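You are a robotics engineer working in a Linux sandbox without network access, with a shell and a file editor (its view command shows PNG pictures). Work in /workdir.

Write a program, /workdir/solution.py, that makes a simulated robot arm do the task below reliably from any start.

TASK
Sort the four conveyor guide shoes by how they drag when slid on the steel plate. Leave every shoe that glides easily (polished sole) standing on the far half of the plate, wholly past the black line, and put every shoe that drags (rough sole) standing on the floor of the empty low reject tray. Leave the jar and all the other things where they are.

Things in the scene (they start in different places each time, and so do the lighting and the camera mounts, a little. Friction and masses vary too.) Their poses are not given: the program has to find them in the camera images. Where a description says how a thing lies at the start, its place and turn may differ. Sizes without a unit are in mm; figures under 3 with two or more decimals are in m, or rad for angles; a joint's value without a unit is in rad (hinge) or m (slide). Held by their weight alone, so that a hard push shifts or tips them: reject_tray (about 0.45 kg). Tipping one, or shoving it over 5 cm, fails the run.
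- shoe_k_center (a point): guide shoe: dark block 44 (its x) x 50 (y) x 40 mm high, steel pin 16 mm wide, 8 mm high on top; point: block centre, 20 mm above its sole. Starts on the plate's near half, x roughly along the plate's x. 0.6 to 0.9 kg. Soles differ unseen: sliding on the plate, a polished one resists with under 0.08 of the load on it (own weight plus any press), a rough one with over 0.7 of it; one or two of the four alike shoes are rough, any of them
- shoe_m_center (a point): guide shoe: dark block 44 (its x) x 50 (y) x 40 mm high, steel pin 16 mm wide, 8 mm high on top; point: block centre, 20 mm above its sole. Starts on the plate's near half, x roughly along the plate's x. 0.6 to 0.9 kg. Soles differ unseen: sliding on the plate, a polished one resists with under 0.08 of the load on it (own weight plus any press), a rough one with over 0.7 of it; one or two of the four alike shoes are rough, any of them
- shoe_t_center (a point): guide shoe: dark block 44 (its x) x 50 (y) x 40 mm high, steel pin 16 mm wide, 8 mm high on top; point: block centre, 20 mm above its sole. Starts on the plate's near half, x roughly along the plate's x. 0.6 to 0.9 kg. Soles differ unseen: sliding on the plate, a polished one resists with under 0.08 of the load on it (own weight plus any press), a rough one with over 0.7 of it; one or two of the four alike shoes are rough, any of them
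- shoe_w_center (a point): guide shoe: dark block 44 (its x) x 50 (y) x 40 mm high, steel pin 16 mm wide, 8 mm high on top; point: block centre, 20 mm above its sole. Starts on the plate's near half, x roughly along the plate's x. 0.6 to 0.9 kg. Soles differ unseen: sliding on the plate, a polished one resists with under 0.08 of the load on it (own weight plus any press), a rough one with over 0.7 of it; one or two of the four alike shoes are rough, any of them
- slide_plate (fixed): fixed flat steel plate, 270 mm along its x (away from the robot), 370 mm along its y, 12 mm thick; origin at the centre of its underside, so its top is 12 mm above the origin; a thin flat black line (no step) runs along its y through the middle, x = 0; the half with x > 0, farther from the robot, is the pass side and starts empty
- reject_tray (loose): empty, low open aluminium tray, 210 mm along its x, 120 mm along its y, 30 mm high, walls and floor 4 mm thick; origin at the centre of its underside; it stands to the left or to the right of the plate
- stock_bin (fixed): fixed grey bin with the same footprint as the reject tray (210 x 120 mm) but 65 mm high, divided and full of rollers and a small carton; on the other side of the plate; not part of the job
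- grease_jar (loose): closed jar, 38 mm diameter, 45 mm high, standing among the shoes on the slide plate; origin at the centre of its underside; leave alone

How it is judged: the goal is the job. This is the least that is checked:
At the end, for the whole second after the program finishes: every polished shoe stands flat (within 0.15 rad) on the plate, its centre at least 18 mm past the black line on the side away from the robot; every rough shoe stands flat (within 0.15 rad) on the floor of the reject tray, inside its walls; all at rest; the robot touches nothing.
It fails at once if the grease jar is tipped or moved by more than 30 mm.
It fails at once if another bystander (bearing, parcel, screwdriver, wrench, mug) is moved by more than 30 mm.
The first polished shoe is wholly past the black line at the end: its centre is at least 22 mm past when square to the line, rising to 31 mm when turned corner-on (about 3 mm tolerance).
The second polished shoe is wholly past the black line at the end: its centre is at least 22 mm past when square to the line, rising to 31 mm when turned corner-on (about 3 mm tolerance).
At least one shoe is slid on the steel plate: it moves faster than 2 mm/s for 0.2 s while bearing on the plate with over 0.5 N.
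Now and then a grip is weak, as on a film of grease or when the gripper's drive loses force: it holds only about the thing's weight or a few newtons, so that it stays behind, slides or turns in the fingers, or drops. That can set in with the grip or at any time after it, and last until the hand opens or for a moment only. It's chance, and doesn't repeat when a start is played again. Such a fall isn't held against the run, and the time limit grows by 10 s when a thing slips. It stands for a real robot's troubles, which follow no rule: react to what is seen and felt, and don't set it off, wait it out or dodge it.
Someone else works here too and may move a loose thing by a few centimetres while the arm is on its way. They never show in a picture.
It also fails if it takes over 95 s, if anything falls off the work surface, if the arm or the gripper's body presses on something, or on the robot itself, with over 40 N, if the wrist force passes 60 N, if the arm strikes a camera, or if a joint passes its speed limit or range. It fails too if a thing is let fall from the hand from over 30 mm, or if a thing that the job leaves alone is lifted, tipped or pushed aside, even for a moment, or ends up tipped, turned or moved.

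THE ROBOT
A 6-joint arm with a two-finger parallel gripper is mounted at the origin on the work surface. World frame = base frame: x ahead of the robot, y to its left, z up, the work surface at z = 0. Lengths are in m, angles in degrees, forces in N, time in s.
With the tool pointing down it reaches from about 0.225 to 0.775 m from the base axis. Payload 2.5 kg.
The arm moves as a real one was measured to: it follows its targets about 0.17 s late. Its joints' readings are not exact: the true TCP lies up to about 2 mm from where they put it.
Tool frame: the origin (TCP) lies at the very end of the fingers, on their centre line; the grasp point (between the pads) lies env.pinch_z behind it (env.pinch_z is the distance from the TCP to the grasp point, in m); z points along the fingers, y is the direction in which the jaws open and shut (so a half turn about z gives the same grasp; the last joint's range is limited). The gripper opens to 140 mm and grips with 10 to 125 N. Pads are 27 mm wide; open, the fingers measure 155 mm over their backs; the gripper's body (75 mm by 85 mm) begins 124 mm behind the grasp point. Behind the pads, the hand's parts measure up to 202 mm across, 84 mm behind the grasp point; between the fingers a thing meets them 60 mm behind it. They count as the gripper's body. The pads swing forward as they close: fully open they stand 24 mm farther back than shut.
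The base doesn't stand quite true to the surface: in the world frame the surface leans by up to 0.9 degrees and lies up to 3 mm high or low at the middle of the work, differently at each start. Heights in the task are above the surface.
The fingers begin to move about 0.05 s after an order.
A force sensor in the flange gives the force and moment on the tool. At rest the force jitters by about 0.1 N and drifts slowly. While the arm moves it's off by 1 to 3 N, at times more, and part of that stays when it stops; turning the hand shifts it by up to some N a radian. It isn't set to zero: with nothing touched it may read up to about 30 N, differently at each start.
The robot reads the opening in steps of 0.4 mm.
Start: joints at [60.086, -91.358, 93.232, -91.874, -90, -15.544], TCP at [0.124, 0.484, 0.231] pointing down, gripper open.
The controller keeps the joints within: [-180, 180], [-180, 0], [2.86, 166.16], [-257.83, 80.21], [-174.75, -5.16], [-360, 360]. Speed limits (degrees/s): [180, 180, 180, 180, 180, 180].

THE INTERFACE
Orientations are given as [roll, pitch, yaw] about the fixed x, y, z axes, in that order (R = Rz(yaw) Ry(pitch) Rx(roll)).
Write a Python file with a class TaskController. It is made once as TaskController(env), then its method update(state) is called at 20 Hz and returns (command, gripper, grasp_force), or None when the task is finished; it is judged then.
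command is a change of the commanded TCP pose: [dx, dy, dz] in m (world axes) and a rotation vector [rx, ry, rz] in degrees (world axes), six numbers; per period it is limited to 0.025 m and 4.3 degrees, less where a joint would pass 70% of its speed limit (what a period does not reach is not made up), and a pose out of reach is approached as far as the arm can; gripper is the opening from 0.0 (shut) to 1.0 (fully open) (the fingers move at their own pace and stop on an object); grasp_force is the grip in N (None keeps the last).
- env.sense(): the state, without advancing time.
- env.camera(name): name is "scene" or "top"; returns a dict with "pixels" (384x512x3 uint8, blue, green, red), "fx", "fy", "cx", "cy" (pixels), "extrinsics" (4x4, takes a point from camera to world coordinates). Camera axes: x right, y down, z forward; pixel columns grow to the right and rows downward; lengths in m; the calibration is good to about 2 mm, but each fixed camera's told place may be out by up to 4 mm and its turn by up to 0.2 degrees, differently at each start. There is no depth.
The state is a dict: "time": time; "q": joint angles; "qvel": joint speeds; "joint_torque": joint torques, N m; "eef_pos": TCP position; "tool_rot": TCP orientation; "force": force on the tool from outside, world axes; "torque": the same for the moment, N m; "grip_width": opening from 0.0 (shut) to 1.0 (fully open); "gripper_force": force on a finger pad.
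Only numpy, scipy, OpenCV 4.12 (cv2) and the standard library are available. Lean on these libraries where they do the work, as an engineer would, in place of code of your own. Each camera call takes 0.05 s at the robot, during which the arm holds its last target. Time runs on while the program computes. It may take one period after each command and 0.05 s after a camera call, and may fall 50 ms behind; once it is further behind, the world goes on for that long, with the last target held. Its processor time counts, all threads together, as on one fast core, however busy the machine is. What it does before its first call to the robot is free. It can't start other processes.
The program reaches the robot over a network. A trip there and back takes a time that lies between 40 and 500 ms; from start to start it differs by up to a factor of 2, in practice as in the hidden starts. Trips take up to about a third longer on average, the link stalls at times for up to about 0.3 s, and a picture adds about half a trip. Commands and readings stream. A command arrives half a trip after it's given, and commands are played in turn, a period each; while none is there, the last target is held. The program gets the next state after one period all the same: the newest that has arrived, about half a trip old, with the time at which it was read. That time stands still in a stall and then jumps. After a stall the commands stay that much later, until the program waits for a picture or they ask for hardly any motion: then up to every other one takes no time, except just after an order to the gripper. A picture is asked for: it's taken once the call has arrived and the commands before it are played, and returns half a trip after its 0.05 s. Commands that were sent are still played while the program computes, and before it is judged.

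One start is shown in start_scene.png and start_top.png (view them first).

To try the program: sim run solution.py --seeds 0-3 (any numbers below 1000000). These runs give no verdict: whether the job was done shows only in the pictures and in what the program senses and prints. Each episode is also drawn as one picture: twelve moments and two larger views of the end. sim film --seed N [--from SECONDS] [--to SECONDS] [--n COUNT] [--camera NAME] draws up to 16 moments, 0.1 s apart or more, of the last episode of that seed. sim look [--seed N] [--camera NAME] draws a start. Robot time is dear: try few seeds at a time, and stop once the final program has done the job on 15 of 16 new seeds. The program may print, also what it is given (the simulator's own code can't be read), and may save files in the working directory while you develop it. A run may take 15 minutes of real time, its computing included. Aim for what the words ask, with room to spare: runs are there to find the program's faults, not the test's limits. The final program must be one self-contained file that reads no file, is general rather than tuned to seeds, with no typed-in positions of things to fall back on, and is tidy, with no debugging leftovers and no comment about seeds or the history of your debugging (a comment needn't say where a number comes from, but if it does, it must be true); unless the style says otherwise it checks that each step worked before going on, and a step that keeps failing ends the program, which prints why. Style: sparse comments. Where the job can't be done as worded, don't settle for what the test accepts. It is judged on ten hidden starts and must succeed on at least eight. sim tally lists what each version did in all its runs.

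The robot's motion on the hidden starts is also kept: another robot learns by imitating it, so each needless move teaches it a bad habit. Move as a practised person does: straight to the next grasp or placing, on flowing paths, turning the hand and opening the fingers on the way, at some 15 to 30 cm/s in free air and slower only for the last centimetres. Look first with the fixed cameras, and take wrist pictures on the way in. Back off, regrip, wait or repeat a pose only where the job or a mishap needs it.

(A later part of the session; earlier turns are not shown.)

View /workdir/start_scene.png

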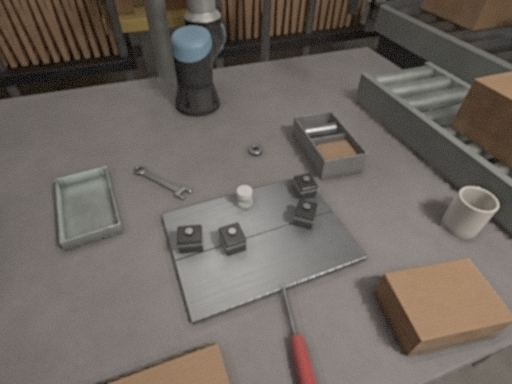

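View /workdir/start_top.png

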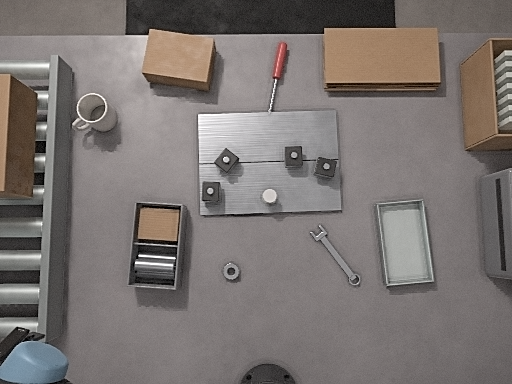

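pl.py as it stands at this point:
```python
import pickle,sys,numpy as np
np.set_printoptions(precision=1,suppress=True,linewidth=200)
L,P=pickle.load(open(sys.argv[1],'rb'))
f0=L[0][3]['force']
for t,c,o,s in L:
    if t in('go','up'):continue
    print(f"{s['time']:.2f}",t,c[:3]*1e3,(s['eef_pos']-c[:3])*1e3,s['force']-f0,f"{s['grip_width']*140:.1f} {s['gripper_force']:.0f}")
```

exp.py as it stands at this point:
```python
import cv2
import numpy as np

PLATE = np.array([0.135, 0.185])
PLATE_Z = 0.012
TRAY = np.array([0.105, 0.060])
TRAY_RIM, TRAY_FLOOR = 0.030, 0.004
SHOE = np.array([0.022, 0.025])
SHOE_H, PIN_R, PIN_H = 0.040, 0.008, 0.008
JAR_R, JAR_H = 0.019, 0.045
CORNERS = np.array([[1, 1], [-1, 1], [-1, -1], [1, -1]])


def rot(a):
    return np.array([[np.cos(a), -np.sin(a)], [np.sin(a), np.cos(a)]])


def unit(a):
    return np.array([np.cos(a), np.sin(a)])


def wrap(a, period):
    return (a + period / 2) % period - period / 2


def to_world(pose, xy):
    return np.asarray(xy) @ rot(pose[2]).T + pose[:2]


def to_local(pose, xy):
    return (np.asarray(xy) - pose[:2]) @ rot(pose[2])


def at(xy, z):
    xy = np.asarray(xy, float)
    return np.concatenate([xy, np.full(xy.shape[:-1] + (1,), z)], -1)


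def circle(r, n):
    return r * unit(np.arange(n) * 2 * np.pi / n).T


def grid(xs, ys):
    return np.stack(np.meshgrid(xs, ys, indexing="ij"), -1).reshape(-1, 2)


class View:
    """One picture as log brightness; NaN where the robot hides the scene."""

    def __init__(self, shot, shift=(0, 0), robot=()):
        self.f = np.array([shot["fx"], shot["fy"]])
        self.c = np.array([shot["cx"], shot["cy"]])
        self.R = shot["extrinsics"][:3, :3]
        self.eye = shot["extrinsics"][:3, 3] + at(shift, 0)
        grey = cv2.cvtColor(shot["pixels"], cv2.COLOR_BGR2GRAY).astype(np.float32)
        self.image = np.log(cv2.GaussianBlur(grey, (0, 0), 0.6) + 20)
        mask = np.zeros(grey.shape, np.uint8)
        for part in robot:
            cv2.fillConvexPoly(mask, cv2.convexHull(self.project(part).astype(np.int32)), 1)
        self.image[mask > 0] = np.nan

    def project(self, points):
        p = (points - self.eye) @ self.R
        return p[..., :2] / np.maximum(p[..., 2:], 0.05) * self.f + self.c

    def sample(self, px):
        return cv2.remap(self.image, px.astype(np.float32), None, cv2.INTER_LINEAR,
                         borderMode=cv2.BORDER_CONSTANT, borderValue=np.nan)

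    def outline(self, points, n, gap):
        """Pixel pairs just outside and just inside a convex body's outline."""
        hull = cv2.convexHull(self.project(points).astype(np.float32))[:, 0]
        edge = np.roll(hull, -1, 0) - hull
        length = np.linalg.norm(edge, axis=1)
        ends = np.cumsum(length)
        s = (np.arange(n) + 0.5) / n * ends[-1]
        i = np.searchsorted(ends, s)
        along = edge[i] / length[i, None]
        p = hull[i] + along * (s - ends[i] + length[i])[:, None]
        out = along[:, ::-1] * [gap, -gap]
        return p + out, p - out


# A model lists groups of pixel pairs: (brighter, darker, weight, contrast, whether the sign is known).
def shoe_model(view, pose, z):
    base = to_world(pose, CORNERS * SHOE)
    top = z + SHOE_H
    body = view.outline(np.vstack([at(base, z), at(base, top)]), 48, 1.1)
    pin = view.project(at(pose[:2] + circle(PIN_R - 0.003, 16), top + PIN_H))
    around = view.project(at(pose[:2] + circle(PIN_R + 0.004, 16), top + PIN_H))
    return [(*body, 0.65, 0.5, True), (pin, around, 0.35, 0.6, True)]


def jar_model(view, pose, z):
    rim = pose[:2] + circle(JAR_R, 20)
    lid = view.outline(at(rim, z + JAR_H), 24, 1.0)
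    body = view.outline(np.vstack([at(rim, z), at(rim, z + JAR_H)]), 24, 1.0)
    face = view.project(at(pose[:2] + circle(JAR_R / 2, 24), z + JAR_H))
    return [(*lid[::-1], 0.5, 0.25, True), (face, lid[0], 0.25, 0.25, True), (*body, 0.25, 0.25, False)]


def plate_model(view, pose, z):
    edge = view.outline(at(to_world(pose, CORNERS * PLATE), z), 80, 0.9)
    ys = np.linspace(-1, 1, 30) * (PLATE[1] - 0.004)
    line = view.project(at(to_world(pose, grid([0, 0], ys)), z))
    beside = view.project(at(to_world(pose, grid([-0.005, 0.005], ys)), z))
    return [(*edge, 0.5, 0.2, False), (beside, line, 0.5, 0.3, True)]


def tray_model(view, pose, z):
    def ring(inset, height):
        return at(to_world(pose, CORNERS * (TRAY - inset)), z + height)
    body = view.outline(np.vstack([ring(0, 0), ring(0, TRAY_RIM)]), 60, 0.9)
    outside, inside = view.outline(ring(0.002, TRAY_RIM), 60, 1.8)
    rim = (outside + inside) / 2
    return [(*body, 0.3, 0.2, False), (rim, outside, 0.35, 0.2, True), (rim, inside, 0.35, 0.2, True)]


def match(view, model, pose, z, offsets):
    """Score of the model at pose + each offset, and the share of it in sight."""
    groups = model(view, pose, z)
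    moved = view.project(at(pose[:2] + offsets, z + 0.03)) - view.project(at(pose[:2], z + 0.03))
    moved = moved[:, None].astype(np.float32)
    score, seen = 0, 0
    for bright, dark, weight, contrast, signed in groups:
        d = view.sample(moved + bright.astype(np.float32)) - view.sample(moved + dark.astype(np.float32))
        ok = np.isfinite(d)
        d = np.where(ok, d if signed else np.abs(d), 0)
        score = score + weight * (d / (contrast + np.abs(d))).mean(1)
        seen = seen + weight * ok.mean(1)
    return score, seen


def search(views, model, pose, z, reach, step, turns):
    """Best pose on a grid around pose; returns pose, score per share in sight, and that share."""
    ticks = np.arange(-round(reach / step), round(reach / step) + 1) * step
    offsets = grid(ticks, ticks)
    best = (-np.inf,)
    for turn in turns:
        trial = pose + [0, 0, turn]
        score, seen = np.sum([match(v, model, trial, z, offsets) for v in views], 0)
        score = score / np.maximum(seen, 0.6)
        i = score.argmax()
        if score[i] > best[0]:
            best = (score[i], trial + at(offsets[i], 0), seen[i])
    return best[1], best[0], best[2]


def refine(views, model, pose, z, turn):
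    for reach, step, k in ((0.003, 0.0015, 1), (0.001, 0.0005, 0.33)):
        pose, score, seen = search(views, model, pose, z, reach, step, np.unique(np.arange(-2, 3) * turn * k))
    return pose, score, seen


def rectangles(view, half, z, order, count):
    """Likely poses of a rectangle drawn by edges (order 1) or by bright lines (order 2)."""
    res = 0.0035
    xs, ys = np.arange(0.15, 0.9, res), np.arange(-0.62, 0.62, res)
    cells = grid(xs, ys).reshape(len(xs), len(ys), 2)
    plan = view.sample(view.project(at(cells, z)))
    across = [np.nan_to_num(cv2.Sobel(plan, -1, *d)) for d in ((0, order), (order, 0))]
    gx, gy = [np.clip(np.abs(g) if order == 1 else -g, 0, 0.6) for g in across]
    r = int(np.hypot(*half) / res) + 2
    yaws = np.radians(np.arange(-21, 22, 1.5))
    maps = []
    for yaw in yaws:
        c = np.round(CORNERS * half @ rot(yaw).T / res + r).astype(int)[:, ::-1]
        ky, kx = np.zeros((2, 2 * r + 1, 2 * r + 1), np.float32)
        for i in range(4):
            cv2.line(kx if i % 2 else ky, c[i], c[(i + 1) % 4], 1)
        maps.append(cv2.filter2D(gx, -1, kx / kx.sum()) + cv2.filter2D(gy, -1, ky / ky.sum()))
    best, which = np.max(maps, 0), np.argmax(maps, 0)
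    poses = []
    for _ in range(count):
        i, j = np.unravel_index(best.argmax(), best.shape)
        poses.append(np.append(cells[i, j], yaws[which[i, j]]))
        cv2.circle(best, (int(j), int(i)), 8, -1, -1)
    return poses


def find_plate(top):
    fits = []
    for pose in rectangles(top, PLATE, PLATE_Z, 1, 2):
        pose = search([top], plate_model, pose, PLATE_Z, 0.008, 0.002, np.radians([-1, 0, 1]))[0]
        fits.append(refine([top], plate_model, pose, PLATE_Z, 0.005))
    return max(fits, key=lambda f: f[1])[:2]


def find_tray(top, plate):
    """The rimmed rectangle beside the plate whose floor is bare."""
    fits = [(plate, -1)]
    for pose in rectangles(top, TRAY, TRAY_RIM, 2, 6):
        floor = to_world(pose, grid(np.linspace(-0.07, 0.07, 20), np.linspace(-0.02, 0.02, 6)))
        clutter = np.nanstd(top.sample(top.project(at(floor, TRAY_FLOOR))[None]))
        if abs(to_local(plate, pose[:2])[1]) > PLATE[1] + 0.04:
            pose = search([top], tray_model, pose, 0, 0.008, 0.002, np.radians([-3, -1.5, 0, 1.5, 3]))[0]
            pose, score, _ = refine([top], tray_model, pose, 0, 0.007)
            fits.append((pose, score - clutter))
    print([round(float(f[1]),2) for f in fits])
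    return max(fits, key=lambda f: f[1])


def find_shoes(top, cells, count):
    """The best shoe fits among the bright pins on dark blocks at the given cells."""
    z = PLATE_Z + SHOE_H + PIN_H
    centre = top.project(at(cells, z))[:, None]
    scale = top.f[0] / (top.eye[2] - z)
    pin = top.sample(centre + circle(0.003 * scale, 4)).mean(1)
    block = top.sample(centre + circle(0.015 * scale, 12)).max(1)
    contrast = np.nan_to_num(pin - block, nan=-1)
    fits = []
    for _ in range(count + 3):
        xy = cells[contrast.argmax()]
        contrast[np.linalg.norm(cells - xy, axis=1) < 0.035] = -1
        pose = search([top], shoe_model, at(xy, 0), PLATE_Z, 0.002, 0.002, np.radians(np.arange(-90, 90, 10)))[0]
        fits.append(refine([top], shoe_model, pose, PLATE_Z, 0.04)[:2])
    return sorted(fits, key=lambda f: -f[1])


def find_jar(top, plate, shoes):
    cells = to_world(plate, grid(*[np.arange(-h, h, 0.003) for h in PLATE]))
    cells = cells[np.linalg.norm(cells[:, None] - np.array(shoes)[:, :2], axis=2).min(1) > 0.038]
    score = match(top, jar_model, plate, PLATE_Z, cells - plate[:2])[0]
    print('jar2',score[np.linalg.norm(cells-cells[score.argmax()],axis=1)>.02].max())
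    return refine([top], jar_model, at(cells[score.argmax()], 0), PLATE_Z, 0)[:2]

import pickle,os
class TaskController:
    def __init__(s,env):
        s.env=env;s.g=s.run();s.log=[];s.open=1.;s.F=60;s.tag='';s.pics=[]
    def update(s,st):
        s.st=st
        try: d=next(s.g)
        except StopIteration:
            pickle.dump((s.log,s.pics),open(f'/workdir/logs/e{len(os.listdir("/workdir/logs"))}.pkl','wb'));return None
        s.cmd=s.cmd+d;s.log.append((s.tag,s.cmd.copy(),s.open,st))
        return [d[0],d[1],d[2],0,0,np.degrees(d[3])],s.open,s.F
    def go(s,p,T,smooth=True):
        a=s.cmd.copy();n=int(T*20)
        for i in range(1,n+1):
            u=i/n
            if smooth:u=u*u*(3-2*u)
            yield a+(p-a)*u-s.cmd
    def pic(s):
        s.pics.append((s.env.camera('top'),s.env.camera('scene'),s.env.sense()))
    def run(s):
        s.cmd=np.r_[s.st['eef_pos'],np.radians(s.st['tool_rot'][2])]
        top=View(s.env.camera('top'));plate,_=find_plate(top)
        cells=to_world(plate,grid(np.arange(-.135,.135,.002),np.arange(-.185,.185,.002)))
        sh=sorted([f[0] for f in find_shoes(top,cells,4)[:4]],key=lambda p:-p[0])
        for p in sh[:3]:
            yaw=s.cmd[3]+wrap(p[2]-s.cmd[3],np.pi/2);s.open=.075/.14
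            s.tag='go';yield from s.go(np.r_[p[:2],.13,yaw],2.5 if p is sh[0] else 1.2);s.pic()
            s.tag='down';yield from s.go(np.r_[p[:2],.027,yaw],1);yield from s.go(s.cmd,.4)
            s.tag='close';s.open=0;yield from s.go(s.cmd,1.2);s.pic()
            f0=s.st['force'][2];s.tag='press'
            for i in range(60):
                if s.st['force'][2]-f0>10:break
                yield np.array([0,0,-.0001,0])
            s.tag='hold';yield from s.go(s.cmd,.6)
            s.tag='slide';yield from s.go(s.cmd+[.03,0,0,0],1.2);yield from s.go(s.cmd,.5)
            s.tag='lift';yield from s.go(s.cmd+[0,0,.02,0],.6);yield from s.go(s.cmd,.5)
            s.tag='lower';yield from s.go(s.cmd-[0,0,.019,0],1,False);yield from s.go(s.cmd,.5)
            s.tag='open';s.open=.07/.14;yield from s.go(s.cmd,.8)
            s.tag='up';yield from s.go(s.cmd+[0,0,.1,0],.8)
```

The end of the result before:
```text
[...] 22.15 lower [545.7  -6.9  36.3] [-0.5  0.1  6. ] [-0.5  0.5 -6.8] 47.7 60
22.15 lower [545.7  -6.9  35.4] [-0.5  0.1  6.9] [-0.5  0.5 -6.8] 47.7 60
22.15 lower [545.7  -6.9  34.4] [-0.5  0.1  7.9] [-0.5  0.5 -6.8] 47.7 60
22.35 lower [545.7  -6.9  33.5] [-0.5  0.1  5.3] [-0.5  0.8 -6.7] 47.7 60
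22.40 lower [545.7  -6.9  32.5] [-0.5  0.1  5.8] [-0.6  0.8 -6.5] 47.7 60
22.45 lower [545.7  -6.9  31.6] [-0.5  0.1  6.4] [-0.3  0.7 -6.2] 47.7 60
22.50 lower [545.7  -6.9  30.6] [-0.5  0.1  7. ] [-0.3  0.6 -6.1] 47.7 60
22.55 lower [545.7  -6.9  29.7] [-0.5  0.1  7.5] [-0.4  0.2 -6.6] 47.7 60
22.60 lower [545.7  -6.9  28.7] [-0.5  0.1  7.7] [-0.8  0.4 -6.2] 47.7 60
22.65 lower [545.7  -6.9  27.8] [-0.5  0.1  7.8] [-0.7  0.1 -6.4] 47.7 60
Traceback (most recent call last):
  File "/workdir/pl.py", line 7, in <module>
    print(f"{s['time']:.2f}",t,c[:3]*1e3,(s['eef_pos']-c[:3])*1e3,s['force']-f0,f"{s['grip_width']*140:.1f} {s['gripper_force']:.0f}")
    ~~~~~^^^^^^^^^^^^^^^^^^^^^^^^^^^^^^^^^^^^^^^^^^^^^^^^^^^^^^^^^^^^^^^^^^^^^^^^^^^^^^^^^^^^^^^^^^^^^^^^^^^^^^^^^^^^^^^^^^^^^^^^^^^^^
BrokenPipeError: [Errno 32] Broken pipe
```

```bash
cd /workdir; python pl.py logs/e0.pkl | tail -125 | awk 'NR%3==0'; python -c "
import pickle,cv2,numpy as np
L,P=pickle.load(open('logs/e0.pkl','rb'))
r=[np.hstack([cv2.resize(p[0]['pixels'][60:300,120:440],None,fx=1.5,fy=1.5,interpolation=cv2.INTER_CUBIC)[:360,:420] for p in P[:4]]),np.hstack([cv2.resize(p[1]['pixels'][40:290,130:340],None,fx=2,fy=2,interpolation=cv2.INTER_CUBIC) for p in P[:4]])]
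cv2.imwrite('m.png',np.vstack(r))"
```

View /workdir/m.png

View /workdir/pics/film_21_0.png

```text
29.58 press [ 474.2 -224.    26.8] [ 0.2 -0.2  0.6] [-2.7  1.   6.6] 47.7 62
29.73 press [ 474.2 -224.    26.5] [ 0.2 -0.2  0.9] [-2.9  1.3  7.7] 47.7 62
29.88 press [ 474.2 -224.    26.2] [ 0.2 -0.2  1.2] [-4.7  2.9 12.4] 47.7 62
30.02 hold [ 474.2 -224.    26. ] [ 0.3 -0.3  1.3] [-5.6  3.6 16.8] 47.7 63
30.15 hold [ 474.2 -224.    26. ] [ 0.4 -0.4  1.3] [-6.2  3.6 20.4] 47.7 63
30.33 hold [ 474.2 -224.    26. ] [ 0.5 -0.5  1.3] [-6.5  4.  22.3] 47.7 63
30.48 hold [ 474.2 -224.    26. ] [ 0.5 -0.5  1.3] [-6.3  4.  22.2] 47.7 63
30.62 slide [ 474.3 -224.    26. ] [ 0.4 -0.5  1.3] [-6.3  3.9 22.3] 47.7 63
30.78 slide [ 476.4 -224.    26. ] [-1.7 -0.5  1.3] [-6.2  4.2 22.6] 47.7 63
30.92 slide [ 480.3 -224.    26. ] [-5.4 -0.6  1.3] [-7.5  2.8 22.3] 47.7 63
31.07 slide [ 485.5 -224.    26. ] [-8.5 -0.9  1.3] [-8.5  0.4 20.7] 47.7 63
31.23 slide [ 491.1 -224.    26. ] [-10.1  -0.9   1.3] [-7.5  0.6 20. ] 47.7 63
31.38 slide [ 496.4 -224.    26. ] [-10.5  -0.9   1.3] [-8.   0.6 20. ] 47.7 63
31.52 slide [ 500.8 -224.    26. ] [-10.1  -0.9   1.3] [-8.3  0.5 20.9] 47.7 63
31.68 slide [ 503.6 -224.    26. ] [-7.3 -0.9  1.3] [-7.3  0.4 20.1] 47.7 63
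31.82 slide [ 504.2 -224.    26. ] [-3.7 -0.9  1.3] [-7.4  0.4 20.8] 47.7 63
31.82 slide [ 504.2 -224.    26. ] [-3.7 -0.9  1.3] [-7.4  0.4 20.8] 47.7 63
32.13 slide [ 504.2 -224.    26. ] [ 0.2 -0.9  1.3] [-7.7  0.2 20.6] 47.7 63
32.27 slide [ 504.2 -224.    26. ] [ 0.3 -0.9  1.3] [-8.   0.2 20.7] 47.7 63
32.42 lift [ 504.2 -224.    29.1] [ 0.3 -0.9 -1.8] [-7.8  0.3 20.6] 47.7 63
32.58 lift [ 504.2 -224.    36. ] [ 0.3 -0.9 -8.6] [-5.1 -1.9 11.8] 47.7 62
32.73 lift [ 504.2 -224.    42.9] [ -0.6   0.4 -14.2] [-2.1  1.  -8.5] 47.7 61
32.87 lift [ 504.2 -224.    46. ] [ -0.5   0.4 -12.1] [-2.2  0.2 -8.6] 47.7 61
33.03 lift [ 504.2 -224.    46. ] [-0.4  0.4 -4.9] [-2.3  0.6 -8.2] 47.7 61
33.18 lift [ 504.2 -224.    46. ] [-0.4  0.3 -1.6] [-1.5  0.7 -7.6] 47.7 61
33.33 lift [ 504.2 -224.    46. ] [-0.5  0.4 -0.9] [-1.8  0.6 -8.4] 47.7 61
33.48 lower [ 504.2 -224.    44.1] [-0.5  0.4  1.2] [-1.7  0.6 -8.3] 47.7 61
33.63 lower [ 504.2 -224.    41.2] [-0.5  0.4  3.9] [-1.7  0.7 -8.2] 47.7 61
33.78 lower [ 504.2 -224.    38.4] [-0.5  0.4  5.1] [-2.   0.4 -8. ] 47.7 61
33.93 lower [ 504.2 -224.    35.5] [-0.5  0.4  5.3] [-2.2 -0.  -7.8] 47.7 61
34.08 lower [ 504.2 -224.    32.7] [-0.5  0.4  5.5] [-2.2  0.7 -7.8] 47.7 61
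34.23 lower [ 504.2 -224.    29.9] [-0.5  0.4  5.3] [-2.   0.2 -8. ] 47.7 61
34.38 lower [ 504.2 -224.    27. ] [-0.5  0.4  5.3] [-2.  -0.  -7.7] 47.7 61
34.39 lower [ 504.2 -224.    27. ] [-0.5  0.4  5.2] [-2.   0.1 -8.2] 47.7 61
34.68 lower [ 504.2 -224.    27. ] [-0.5  0.4  0.6] [-3.7  1.8 -0.9] 47.7 61
34.83 lower [ 504.2 -224.    27. ] [0.  0.  0.5] [-4.2  2.1  7.3] 47.7 62
34.98 open [ 504.2 -224.    27. ] [ 0.1 -0.1  0.5] [-4.3  2.2  8.8] 47.7 62
35.13 open [ 504.2 -224.    27. ] [-0.   0.   0.2] [-2.2  0.4 -0.5] 53.5 0
35.28 open [ 504.2 -224.    27. ] [ 0. -0.  0.] [-2.4  0.6 -0.2] 69.9 0
35.43 open [ 504.2 -224.    27. ] [ 0. -0.  0.] [-2.   0.3 -0. ] 69.9 0
35.58 open [ 504.2 -224.    27. ] [ 0.  0. -0.] [-2.4  0.4 -0. ] 69.9 0
```

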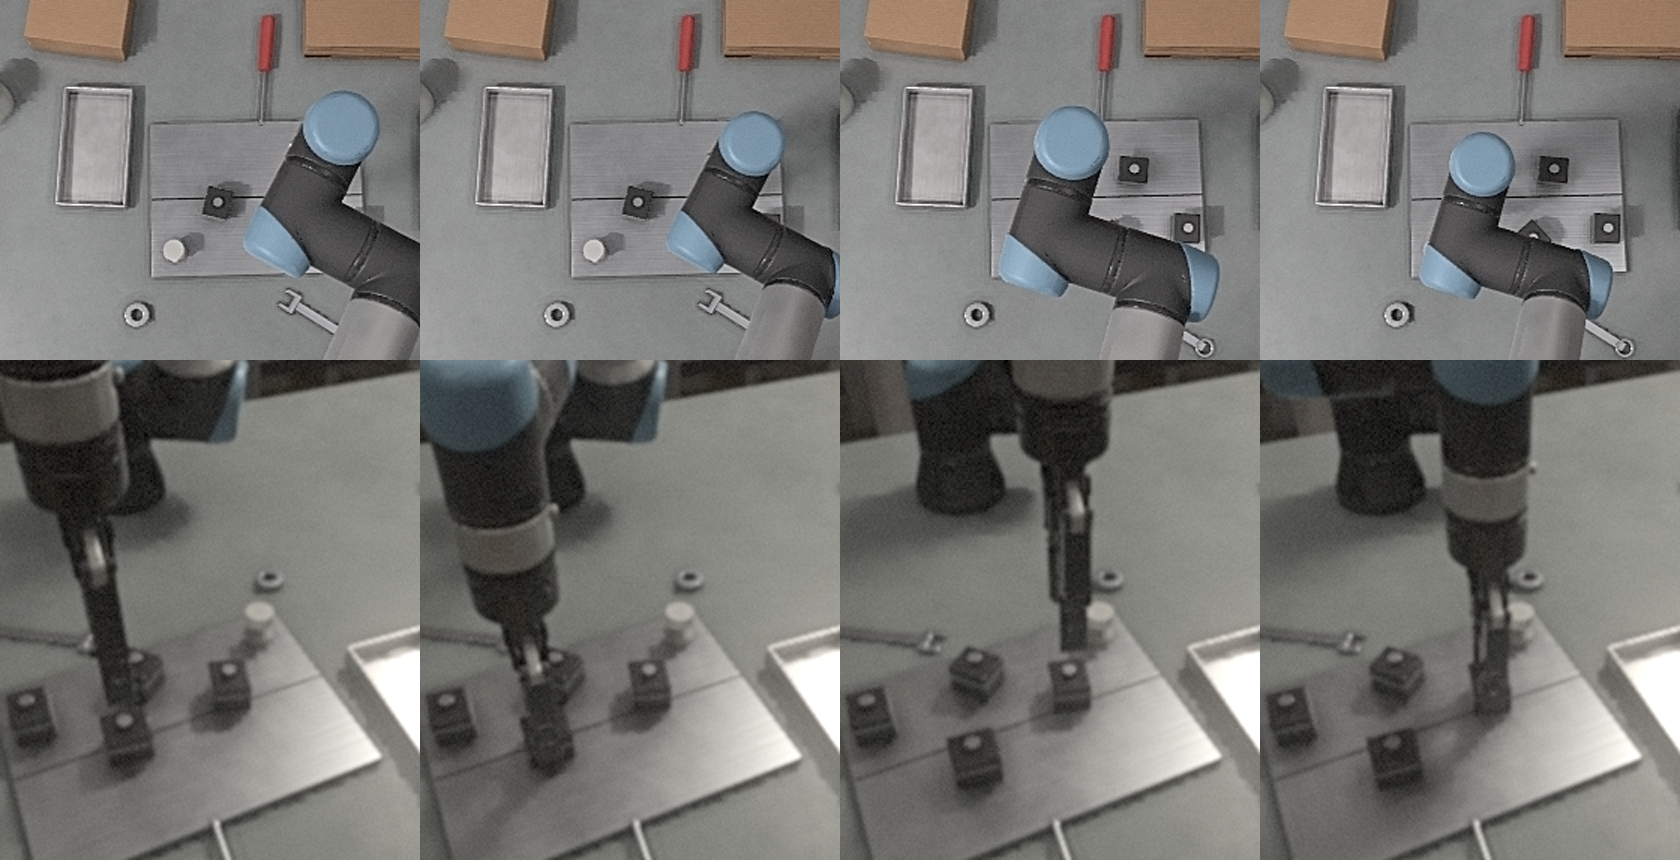

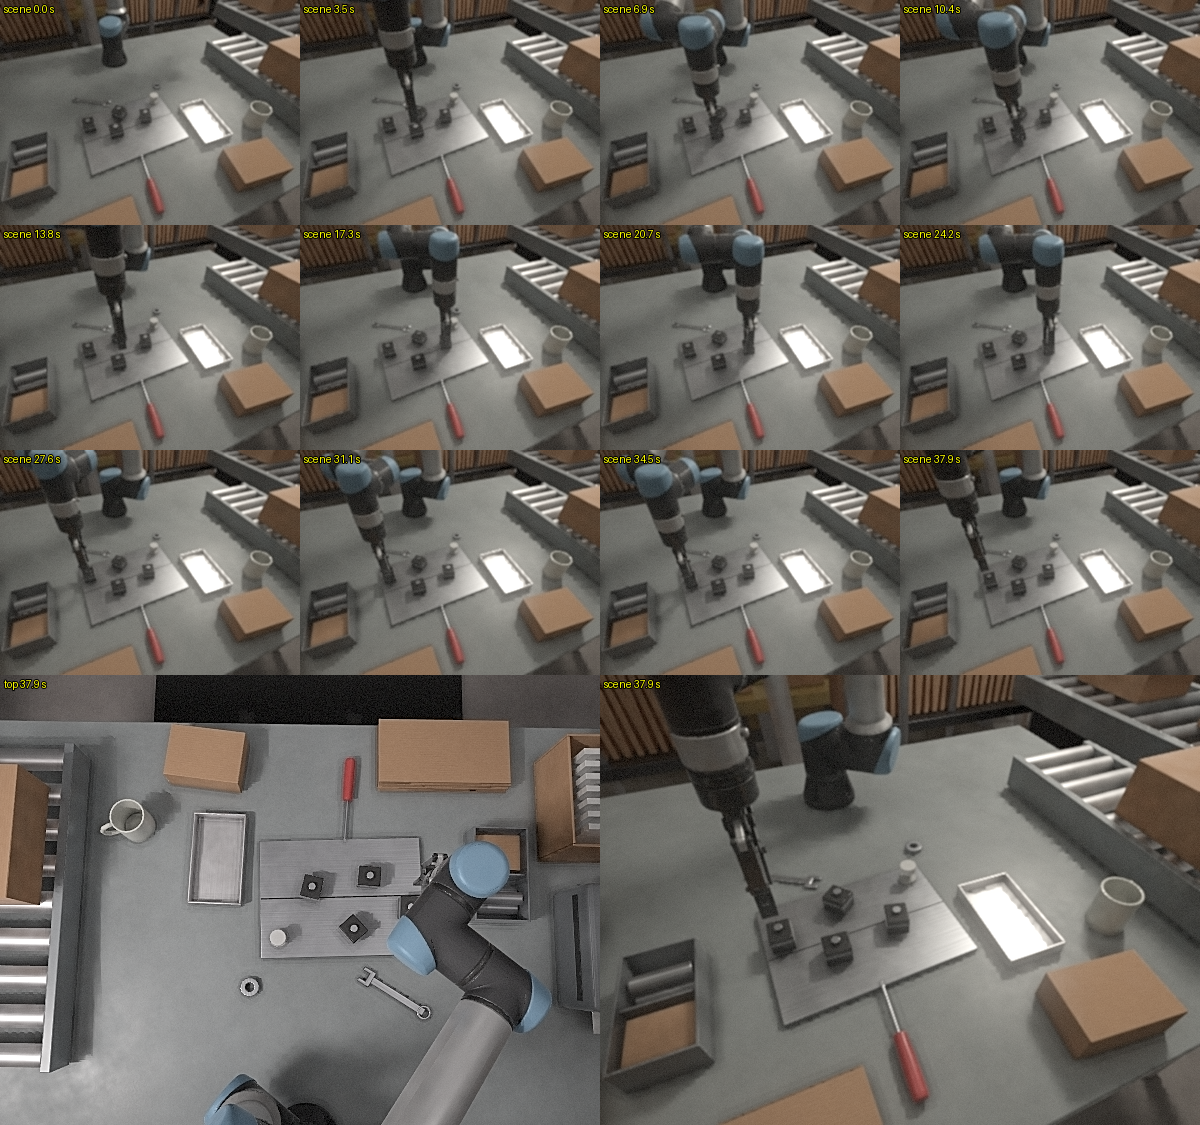

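```bash
cd /workdir; python - <<'E'
import pickle,sys,numpy as np
np.set_printoptions(precision=2,suppress=True,linewidth=200)
L,P=pickle.load(open('logs/e0.pkl','rb'))
f0=L[0][3]['force'];m0=L[0][3]['torque']
for i,(t,c,o,s) in enumerate(L):
    if (27.4<s['time']<33.5 and i%2==0) or (4.3<s['time']<10 and i%6==0):print(f"{s['time']:.2f}",t,(s['eef_pos']-c[:3])*1e3,s['force']-f0,s['torque']-m0,s['tool_rot'],f"{s['grip_width']*140:.1f} {s['gripper_force']:.0f}")
E
sim film --seed 0 --from 27.5 --to 33.5 --n 12
```

```text
4.55 close [-0.04  0.02  0.27] [-1.59  0.39  0.25] [ 0.05  0.05 -0.01] [-179.99   -0.     86.17] 74.9 0
4.86 close [ 0.16 -0.08  0.16] [-0.59 -2.48 -3.72] [-0.8  -0.71 -0.01] [179.97   0.01  86.17] 41.6 60
5.15 close [ 0.11 -0.07  0.15] [-1.88  0.22  1.74] [0.04 0.1  0.  ] [179.98   0.01  86.17] 41.6 61
5.45 close [ 0.11 -0.07  0.15] [-1.83  0.22  1.89] [0.05 0.11 0.01] [179.98   0.01  86.17] 41.6 61
5.76 press [ 0.11 -0.07  0.25] [-1.72  0.14  1.73] [ 0.04  0.11 -0.01] [179.98   0.01  86.17] 41.6 61
6.40 press [ 0.18 -0.11  0.82] [-2.4   0.36  4.88] [ 0.17  0.38 -0.01] [179.97   0.02  86.17] 41.6 61
6.70 press [ 0.52 -0.31  1.33] [-2.56  0.86 11.24] [0.23 0.62 0.  ] [179.9    0.05  86.17] 41.6 62
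7.00 hold [ 0.82 -0.47  1.26] [-3.16  1.27 15.73] [0.3  0.77 0.01] [179.85   0.08  86.17] 41.6 62
7.30 hold [ 0.86 -0.5   1.24] [-2.88  0.97 15.61] [0.25 0.68 0.01] [179.84   0.08  86.17] 41.6 62
7.60 slide [-3.66 -0.45  1.24] [-3.15  0.82 15.66] [ 0.23  0.8  -0.01] [179.84   0.08  86.17] 41.6 62
7.90 slide [-9.19 -0.55  1.24] [-3.05  0.7  15.53] [0.11 0.8  0.01] [179.85   0.08  86.17] 41.6 62
8.18 slide [-10.38  -0.55   1.27] [-3.39  0.44 15.31] [0.13 0.77 0.  ] [179.84   0.08  86.17] 41.6 62
8.50 slide [-4.11 -0.54  1.3 ] [-2.6   0.52 15.32] [0.12 0.74 0.02] [179.84   0.08  86.17] 41.6 62
8.80 slide [ 0.52 -0.54  1.32] [-2.83  0.17 15.53] [0.1  0.77 0.02] [179.84   0.08  86.17] 41.6 62
9.10 lift [ 0.83 -0.54 -0.16] [-3.26  0.3  15.43] [0.11 0.78 0.01] [179.84   0.08  86.17] 41.6 62
9.39 lift [ -0.31   0.15 -12.93] [-2.49  0.7  -7.98] [0.09 0.13 0.02] [-179.95   -0.02   86.17] 41.6 60
9.70 lift [-0.45  0.23 -6.62] [-1.61  0.08 -7.28] [0.03 0.02 0.01] [-179.91   -0.04   86.17] 41.6 60
27.42 down [ 0.26 -0.2  55.94] [-2.43  0.26  1.04] [0.07 0.05 0.02] [179.97   0.02  88.46] 74.9 0
27.52 down [ 0.21 -0.17 43.53] [-1.63  0.73  0.41] [0.07 0.06 0.  ] [179.99   0.01  88.46] 74.9 0
27.62 down [ 0.15 -0.12 29.5 ] [-2.45  0.18  0.31] [0.06 0.06 0.01] [-180.     -0.     88.46] 74.9 0
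27.73 down [ 0.06 -0.05 16.26] [-2.21  0.18 -0.64] [0.05 0.03 0.01] [-179.98   -0.01   88.46] 74.9 0
27.82 down [-0.04  0.02  7.88] [-2.04  0.67 -0.61] [0.07 0.04 0.  ] [-179.98   -0.02   88.46] 74.9 0
27.93 down [-0.05  0.03  2.8 ] [-2.28 -0.03 -0.42] [0.06 0.03 0.  ] [-179.98   -0.02   88.46] 74.9 0
28.03 close [-0.06  0.05  0.76] [-2.21  0.45  0.51] [0.07 0.06 0.01] [-179.98   -0.01   88.46] 74.9 0
28.13 close [-0.02  0.02  0.23] [-2.22  0.59  0.28] [ 0.08  0.05 -0.  ] [-179.99   -0.     88.46] 72.6 0
28.21 close [-0.01  0.01  0.09] [-2.08  0.64 -0.06] [ 0.07  0.06 -0.01] [-180.     -0.     88.46] 54.6 0
28.33 close [ 0.22 -0.23  0.41] [-2.48  0.95  6.25] [0.23 0.47 0.02] [179.96   0.04  88.46] 47.7 62
28.42 close [ 0.22 -0.24  0.42] [-2.81  1.13  6.65] [0.24 0.46 0.01] [179.96   0.04  88.46] 47.7 62
28.42 close [ 0.22 -0.24  0.42] [-2.81  1.13  6.65] [0.24 0.46 0.01] [179.96   0.04  88.46] 47.7 62
28.42 close [ 0.22 -0.24  0.42] [-2.81  1.13  6.65] [0.24 0.46 0.01] [179.96   0.04  88.46] 47.7 62
28.73 close [ 0.22 -0.24  0.42] [-2.56  1.08  6.4 ] [0.24 0.49 0.02] [179.96   0.04  88.46] 47.7 62
28.83 close [ 0.21 -0.23  0.41] [-2.47  1.06  6.42] [0.25 0.49 0.02] [179.96   0.04  88.46] 47.7 62
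28.93 close [ 0.22 -0.24  0.42] [-2.62  0.99  6.44] [0.24 0.48 0.01] [179.96   0.04  88.46] 47.7 62
29.03 close [ 0.22 -0.24  0.42] [-2.61  0.85  6.55] [0.24 0.48 0.  ] [179.96   0.04  88.46] 47.7 62
29.13 close [ 0.22 -0.24  0.42] [-2.8   0.89  6.65] [0.25 0.49 0.02] [179.96   0.04  88.46] 47.7 62
29.58 press [ 0.22 -0.24  0.62] [-2.65  1.04  6.56] [0.24 0.49 0.01] [179.96   0.04  88.46] 47.7 62
29.68 press [ 0.22 -0.23  0.81] [-2.75  0.97  6.69] [0.26 0.5  0.02] [179.96   0.04  88.46] 47.7 62
29.78 press [ 0.23 -0.24  0.99] [-3.59  1.8   9.2 ] [0.49 0.83 0.01] [179.96   0.04  88.47] 47.7 62
29.88 press [ 0.24 -0.25  1.16] [-4.67  2.91 12.4 ] [ 0.78  1.25 -0.  ] [179.95   0.05  88.47] 47.7 62
29.98 press [ 0.28 -0.29  1.34] [-5.14  3.45 15.7 ] [ 1.01  1.59 -0.  ] [179.94   0.06  88.47] 47.7 63
30.08 hold [ 0.36 -0.36  1.3 ] [-5.67  3.4  18.26] [ 1.11  1.79 -0.  ] [179.93   0.08  88.47] 47.7 63
30.15 hold [ 0.41 -0.42  1.29] [-6.17  3.62 20.35] [ 1.19  1.93 -0.02] [179.92   0.09  88.47] 47.7 63
30.15 hold [ 0.41 -0.42  1.29] [-6.17  3.62 20.35] [ 1.19  1.93 -0.02] [179.92   0.09  88.47] 47.7 63
30.38 hold [ 0.51 -0.51  1.27] [-6.3   4.04 21.92] [ 1.29  2.08 -0.03] [179.9    0.1   88.47] 47.7 63
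30.48 hold [ 0.52 -0.52  1.27] [-6.34  3.99 22.16] [ 1.29  2.09 -0.02] [179.9    0.1   88.47] 47.7 63
30.58 hold [ 0.51 -0.51  1.26] [-6.4   3.99 22.2 ] [ 1.3   2.11 -0.03] [179.9    0.1   88.47] 47.7 63
30.68 slide [-0.08 -0.51  1.26] [-6.22  3.98 22.3 ] [ 1.32  2.1  -0.02] [179.9    0.1   88.47] 47.7 63
30.78 slide [-1.7  -0.52  1.27] [-6.22  4.23 22.59] [ 1.31  2.12 -0.03] [179.9    0.11  88.47] 47.7 63
30.88 slide [-4.01 -0.51  1.27] [-7.08  3.39 22.55] [ 1.14  2.28 -0.01] [179.9    0.11  88.47] 47.7 63
30.98 slide [-6.43 -0.71  1.26] [-8.04  1.55 21.82] [0.61 2.53 0.01] [179.92   0.13  88.46] 47.7 63
31.07 slide [-8.53 -0.87  1.27] [-8.47  0.44 20.74] [0.28 2.49 0.02] [179.92   0.14  88.45] 47.7 63
31.18 slide [-9.69 -0.92  1.26] [-7.8   0.45 20.4 ] [0.22 2.45 0.02] [179.92   0.15  88.45] 47.7 63
31.28 slide [-10.41  -0.94   1.26] [-7.47  0.82 19.93] [0.2  2.42 0.02] [179.92   0.15  88.45] 47.7 63
31.38 slide [-10.5   -0.94   1.27] [-8.    0.63 20.03] [0.19 2.44 0.02] [179.92   0.15  88.45] 47.7 63
31.48 slide [-9.97 -0.95  1.29] [-8.13  0.21 20.84] [0.19 2.43 0.04] [179.92   0.15  88.45] 47.7 63
31.58 slide [-8.81 -0.94  1.29] [-8.16  0.26 20.22] [0.2  2.45 0.03] [179.92   0.15  88.45] 47.7 63
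31.68 slide [-7.29 -0.93  1.3 ] [-7.28  0.36 20.08] [0.19 2.42 0.02] [179.92   0.15  88.45] 47.7 63
31.78 slide [-4.61 -0.93  1.31] [-7.37  0.56 20.38] [0.17 2.42 0.03] [179.91   0.15  88.45] 47.7 63
31.82 slide [-3.74 -0.93  1.31] [-7.37  0.37 20.76] [0.2  2.44 0.03] [179.91   0.15  88.45] 47.7 63
31.82 slide [-3.74 -0.93  1.31] [-7.37  0.37 20.76] [0.2  2.44 0.03] [179.91   0.15  88.45] 47.7 63
32.08 slide [-0.02 -0.94  1.33] [-7.56  0.34 20.76] [0.15 2.42 0.02] [179.91   0.15  88.45] 47.7 63
32.17 slide [ 0.23 -0.94  1.33] [-7.87  0.1  20.64] [0.15 2.43 0.02] [179.91   0.15  88.45] 47.7 63
32.27 slide [ 0.31 -0.94  1.33] [-8.03  0.15 20.66] [0.16 2.45 0.02] [179.91   0.15  88.45] 47.7 63
32.37 lift [ 0.33 -0.93 -0.15] [-8.1   0.33 20.66] [0.15 2.46 0.02] [179.91   0.15  88.45] 47.7 63
32.48 lift [ 0.34 -0.93 -3.85] [-7.96  0.3  20.45] [0.15 2.46 0.03] [179.91   0.15  88.45] 47.7 63
32.58 lift [ 0.28 -0.88 -8.59] [-5.1  -1.94 11.83] [-0.52  1.39  0.04] [179.92   0.14  88.45] 47.7 62
32.68 lift [ -0.24   0.08 -13.02] [-2.6   0.88 -8.61] [0.19 0.13 0.02] [-179.97   -0.02   88.46] 47.7 61
32.77 lift [ -0.58   0.45 -14.43] [-2.14  0.37 -7.73] [0.07 0.05 0.02] [-179.9    -0.08   88.46] 47.7 61
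32.87 lift [ -0.53   0.42 -12.07] [-2.19  0.19 -8.55] [ 0.07  0.06 -0.  ] [-179.9    -0.07   88.46] 47.7 61
32.98 lift [-0.47  0.37 -6.87] [-2.05  0.48 -7.73] [0.06 0.04 0.01] [-179.91   -0.07   88.46] 47.7 61
33.08 lift [-0.42  0.34 -3.35] [-1.78  0.68 -7.57] [0.08 0.02 0.  ] [-179.92   -0.06   88.46] 47.7 61
33.18 lift [-0.43  0.34 -1.57] [-1.55  0.68 -7.62] [ 0.06  0.02 -0.  ] [-179.92   -0.06   88.46] 47.7 61
33.27 lift [-0.46  0.37 -1.  ] [-1.48  0.52 -8.34] [ 0.07  0.03 -0.  ] [-179.92   -0.06   88.46] 47.7 61
33.38 lift [-0.47  0.37 -0.8 ] [-1.66  0.72 -8.16] [0.07 0.02 0.  ] [-179.91   -0.06   88.46] 47.7 61
33.48 lower [-0.49  0.4   1.15] [-1.69  0.56 -8.35] [ 0.08  0.03 -0.  ] [-179.91   -0.07   88.46] 47.7 61
picture: /workdir/pics/part_0_0.png
```

```bash
cd /workdir; python - <<'E'
s=open('exp.py').read()
i=s.index("        for p in sh[:3]:")
s=s[:i]+'''        def rep(tag,n=6):
            L=s.log[-n:];f=np.mean([l[3]['force'] for l in L],0)-s.f0;m=np.mean([l[3]['torque'] for l in L],0)-s.m0
            print('  ',tag,f.round(1),m.round(2),round(s.st['grip_width']*140,1),round(s.st['gripper_force']))
        for p in sh[2:]:
            yaw=s.cmd[3]+wrap(p[2]-s.cmd[3],np.pi/2);s.open=.07/.14
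            s.tag='go';yield from s.go(np.r_[p[:2],.13,yaw],2.5 if p is sh[2] else 1.2)
            s.tag='down';yield from s.go(np.r_[p[:2],.027,yaw],1);yield from s.go(s.cmd,.5)
            s.f0=s.st['force'];s.m0=s.st['torque'];print(p)
            j=np.r_[unit(yaw-np.pi/2),0,0];j*=np.sign(j[0])
            s.tag='push';yield from s.go(s.cmd+j*.03,1,False);rep('push')
            yield from s.go(s.cmd-j*.012,.4);yield from s.go(s.cmd,.3)
            s.tag='close';s.open=0;yield from s.go(s.cmd,.7);rep('closed',3)
            for k,dz in enumerate((0,.0005,.0005,.0005)):
                s.tag='press';yield from s.go(s.cmd-[0,0,dz,0],.1)
                s.tag='slide';yield from s.go(s.cmd+[.02*(-1)**(k+1),0,0,0],.8,False);rep('slide')
            s.tag='open';s.open=.07/.14;yield from s.go(s.cmd,.6)
            s.tag='up';yield from s.go(s.cmd+[0,0,.1,0],.8)
'''
open('exp2.py','w').write(s)
E
sim run exp2.py --seeds 0-0
```

```text
seed 0: ran (23.37 s, 0.28 s of it while the program computed)
  peaks (forces smoothed over 0.04 s; joint_speed as a share of its limit): {'wrist_N': 30.9, 'joint_speed': 0.5}
  printed:
    [ 0.4741803  -0.22401709 -1.59759633]
       push [-2.2 -0.5  1.6] [0.02 0.67 0.01] 69.9 1
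       closed [1.1 0.  4.8] [ 0.11 -0.13  0.01] 47.7 62
       slide [2.5 0.  3. ] [ 0.03 -0.61  0.  ] 47.7 62
       slide [-4.5 -0.4 13. ] [0.09 1.55 0.01] 47.7 62
       slide [ 4.2 -0.3 13. ] [ 0.06 -1.03 -0.  ] 47.7 62
       slide [-6.8 -0.3 25.8] [0.18 2.74 0.03] 47.7 64
    [ 0.45540778 -0.09957433 -0.85946463]
       push [-1.5 -1.   0.9] [-0.34  0.48  0.02] 69.9 1
       closed [0.9 1.3 4.6] [ 0.19 -0.06  0.01] 47.7 61
       slide [2.  0.4 2.1] [-0.   -0.53  0.02] 47.7 61
       slide [-4.6  0.1 14.7] [-0.    1.57  0.01] 47.7 62
       slide [ 4.4  0.2 13. ] [-0.   -1.05  0.02] 47.7 62
       slide [-7.4 -0.2 29.4] [-0.03  2.71  0.01] 47.7 63
seed 0 drawn, picture: /workdir/pics/film_22_0.png
1 run
```

```bash
cd /workdir; python - <<'E'
s=open('exp.py').read()
i=s.index("        for p in sh[:3]:")
s=s[:i]+'''        def rep(n=6):
            return np.mean([l[3]['force'] for l in s.log[-n:]],0)-s.f0
        for p in sh:
            yaw=s.cmd[3]+wrap(p[2]+np.pi/2*(abs(wrap(p[2],np.pi))<.78)-s.cmd[3],np.pi);s.open=.07/.14;s.F=60
            s.tag='go';yield from s.go(np.r_[p[:2],.11,yaw],2.5 if p is sh[0] else 1.)
            s.tag='down';yield from s.go(np.r_[p[:2],.027,yaw],.8);yield from s.go(s.cmd,.4)
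            s.f0=0;s.f0=rep(3)
            s.tag='close';s.open=0;yield from s.go(s.cmd,.4);yield from s.go(s.cmd-[0,0,.001,0],.1)
            s.tag='slide';yield from s.go(s.cmd+[.02,0,0,0],.7,False);yield from s.go(s.cmd,.1);a=rep()
            yield from s.go(s.cmd-[.02,0,0,0],.7,False);yield from s.go(s.cmd,.1);b=rep()
            print(a.round(1),b.round(1),'fwd %.3f both %.3f'%(-a[0]/(7.4+a[2]),(b-a)[0]/(14.8+a[2]+b[2])))
            if p is sh[3]:
                s.F=12;yield from s.go(s.cmd,.4);print('12N',rep(2).round(1),s.st['gripper_force'],s.st['grip_width']*140)
                for k in range(3):
                    if rep(2)[2]>33:break
                    yield from s.go(s.cmd-[0,0,.0006,0],.1);yield from s.go(s.cmd,.4);print('12N',rep(2).round(1))
            s.tag='open';s.open=.07/.14;yield from s.go(s.cmd,.3)
            s.tag='up';yield from s.go(s.cmd+[0,0,.08,0],.6)
'''
open('exp2.py','w').write(s)
E
sim run exp2.py --seeds 1-3
```

```text
seed 1: ran (25.4 s, 0.14 s of it while the program computed)
  peaks (forces smoothed over 0.04 s; joint_speed as a share of its limit): {'wrist_N': 42.86, 'joint_speed': 0.57}
  printed:
    [-1.1 -0.3 12.3] [ 1.1 -0.1 10.1] fwd 0.055 both 0.059
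    [-1.   0.2 13.1] [ 1.2  0.3 10.9] fwd 0.047 both 0.055
    [-4.8 -0.2 17.8] [ 3.9 -0.1 11. ] fwd 0.191 both 0.201
    [-7.5  0.3 28.4] [ 5.2  0.2 16.3] fwd 0.211 both 0.214
    12N [ 5.3  0.1 17.7] 58.88182545648306 48.132
    12N [ 1.2  1.4 29.4]
    12N [-3.7  3.  42. ]
seed 2: ran (25.52 s, 0.17 s of it while the program computed)
  peaks (forces smoothed over 0.04 s; joint_speed as a share of its limit): {'wrist_N': 38.66, 'joint_speed': 0.53}
  printed:
    [-2.  -0.1 12.1] [ 0.7  0.1 10.2] fwd 0.101 both 0.071
    [-1.6  0.2 12.2] [ 0.9  0.3 10.4] fwd 0.081 both 0.066
    [-6.2  0.2 18.9] [ 4.4 -0.1 10.8] fwd 0.234 both 0.239
    [-7.  0. 24.] [ 4.1 -0.1 13.9] fwd 0.223 both 0.210
    12N [ 4.4 -0.5 13.9] 60.802820920944214 41.638
    12N [-0.1  1.4 25.4]
    12N [-5.2  3.2 38.1]
seed 3: ran (25.9 s, 0.17 s of it while the program computed)
  peaks (forces smoothed over 0.04 s; joint_speed as a share of its limit): {'wrist_N': 31.62, 'joint_speed': 0.54}; upsets: ['reject_tray was moved 25 mm at 2.8 s']
  printed:
    [-6.4 -0.1 22.2] [ 4.5 -0.3 14. ] fwd 0.217 both 0.214
    [-1.7 -0.4 13.1] [ 1.   0.  10.7] fwd 0.084 both 0.070
    [-6.3  0.1 22.3] [ 4.4 -0.5 15.8] fwd 0.213 both 0.204
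    [-2.   0.  17.5] [ 0.9  0.2 14.4] fwd 0.079 both 0.061
    12N [ 1.   0.4 13.3] 61.258946657180786 41.256
    12N [-1.8  0.5 23.1]
    12N [-2.1  0.6 29.9]
    12N [-1.9  0.6 31.4]
seed 1 drawn, picture: /workdir/pics/film_25_1.png
seed 2 drawn, picture: /workdir/pics/film_25_2.png
seed 3 drawn, picture: /workdir/pics/film_25_3.png
3 run
```

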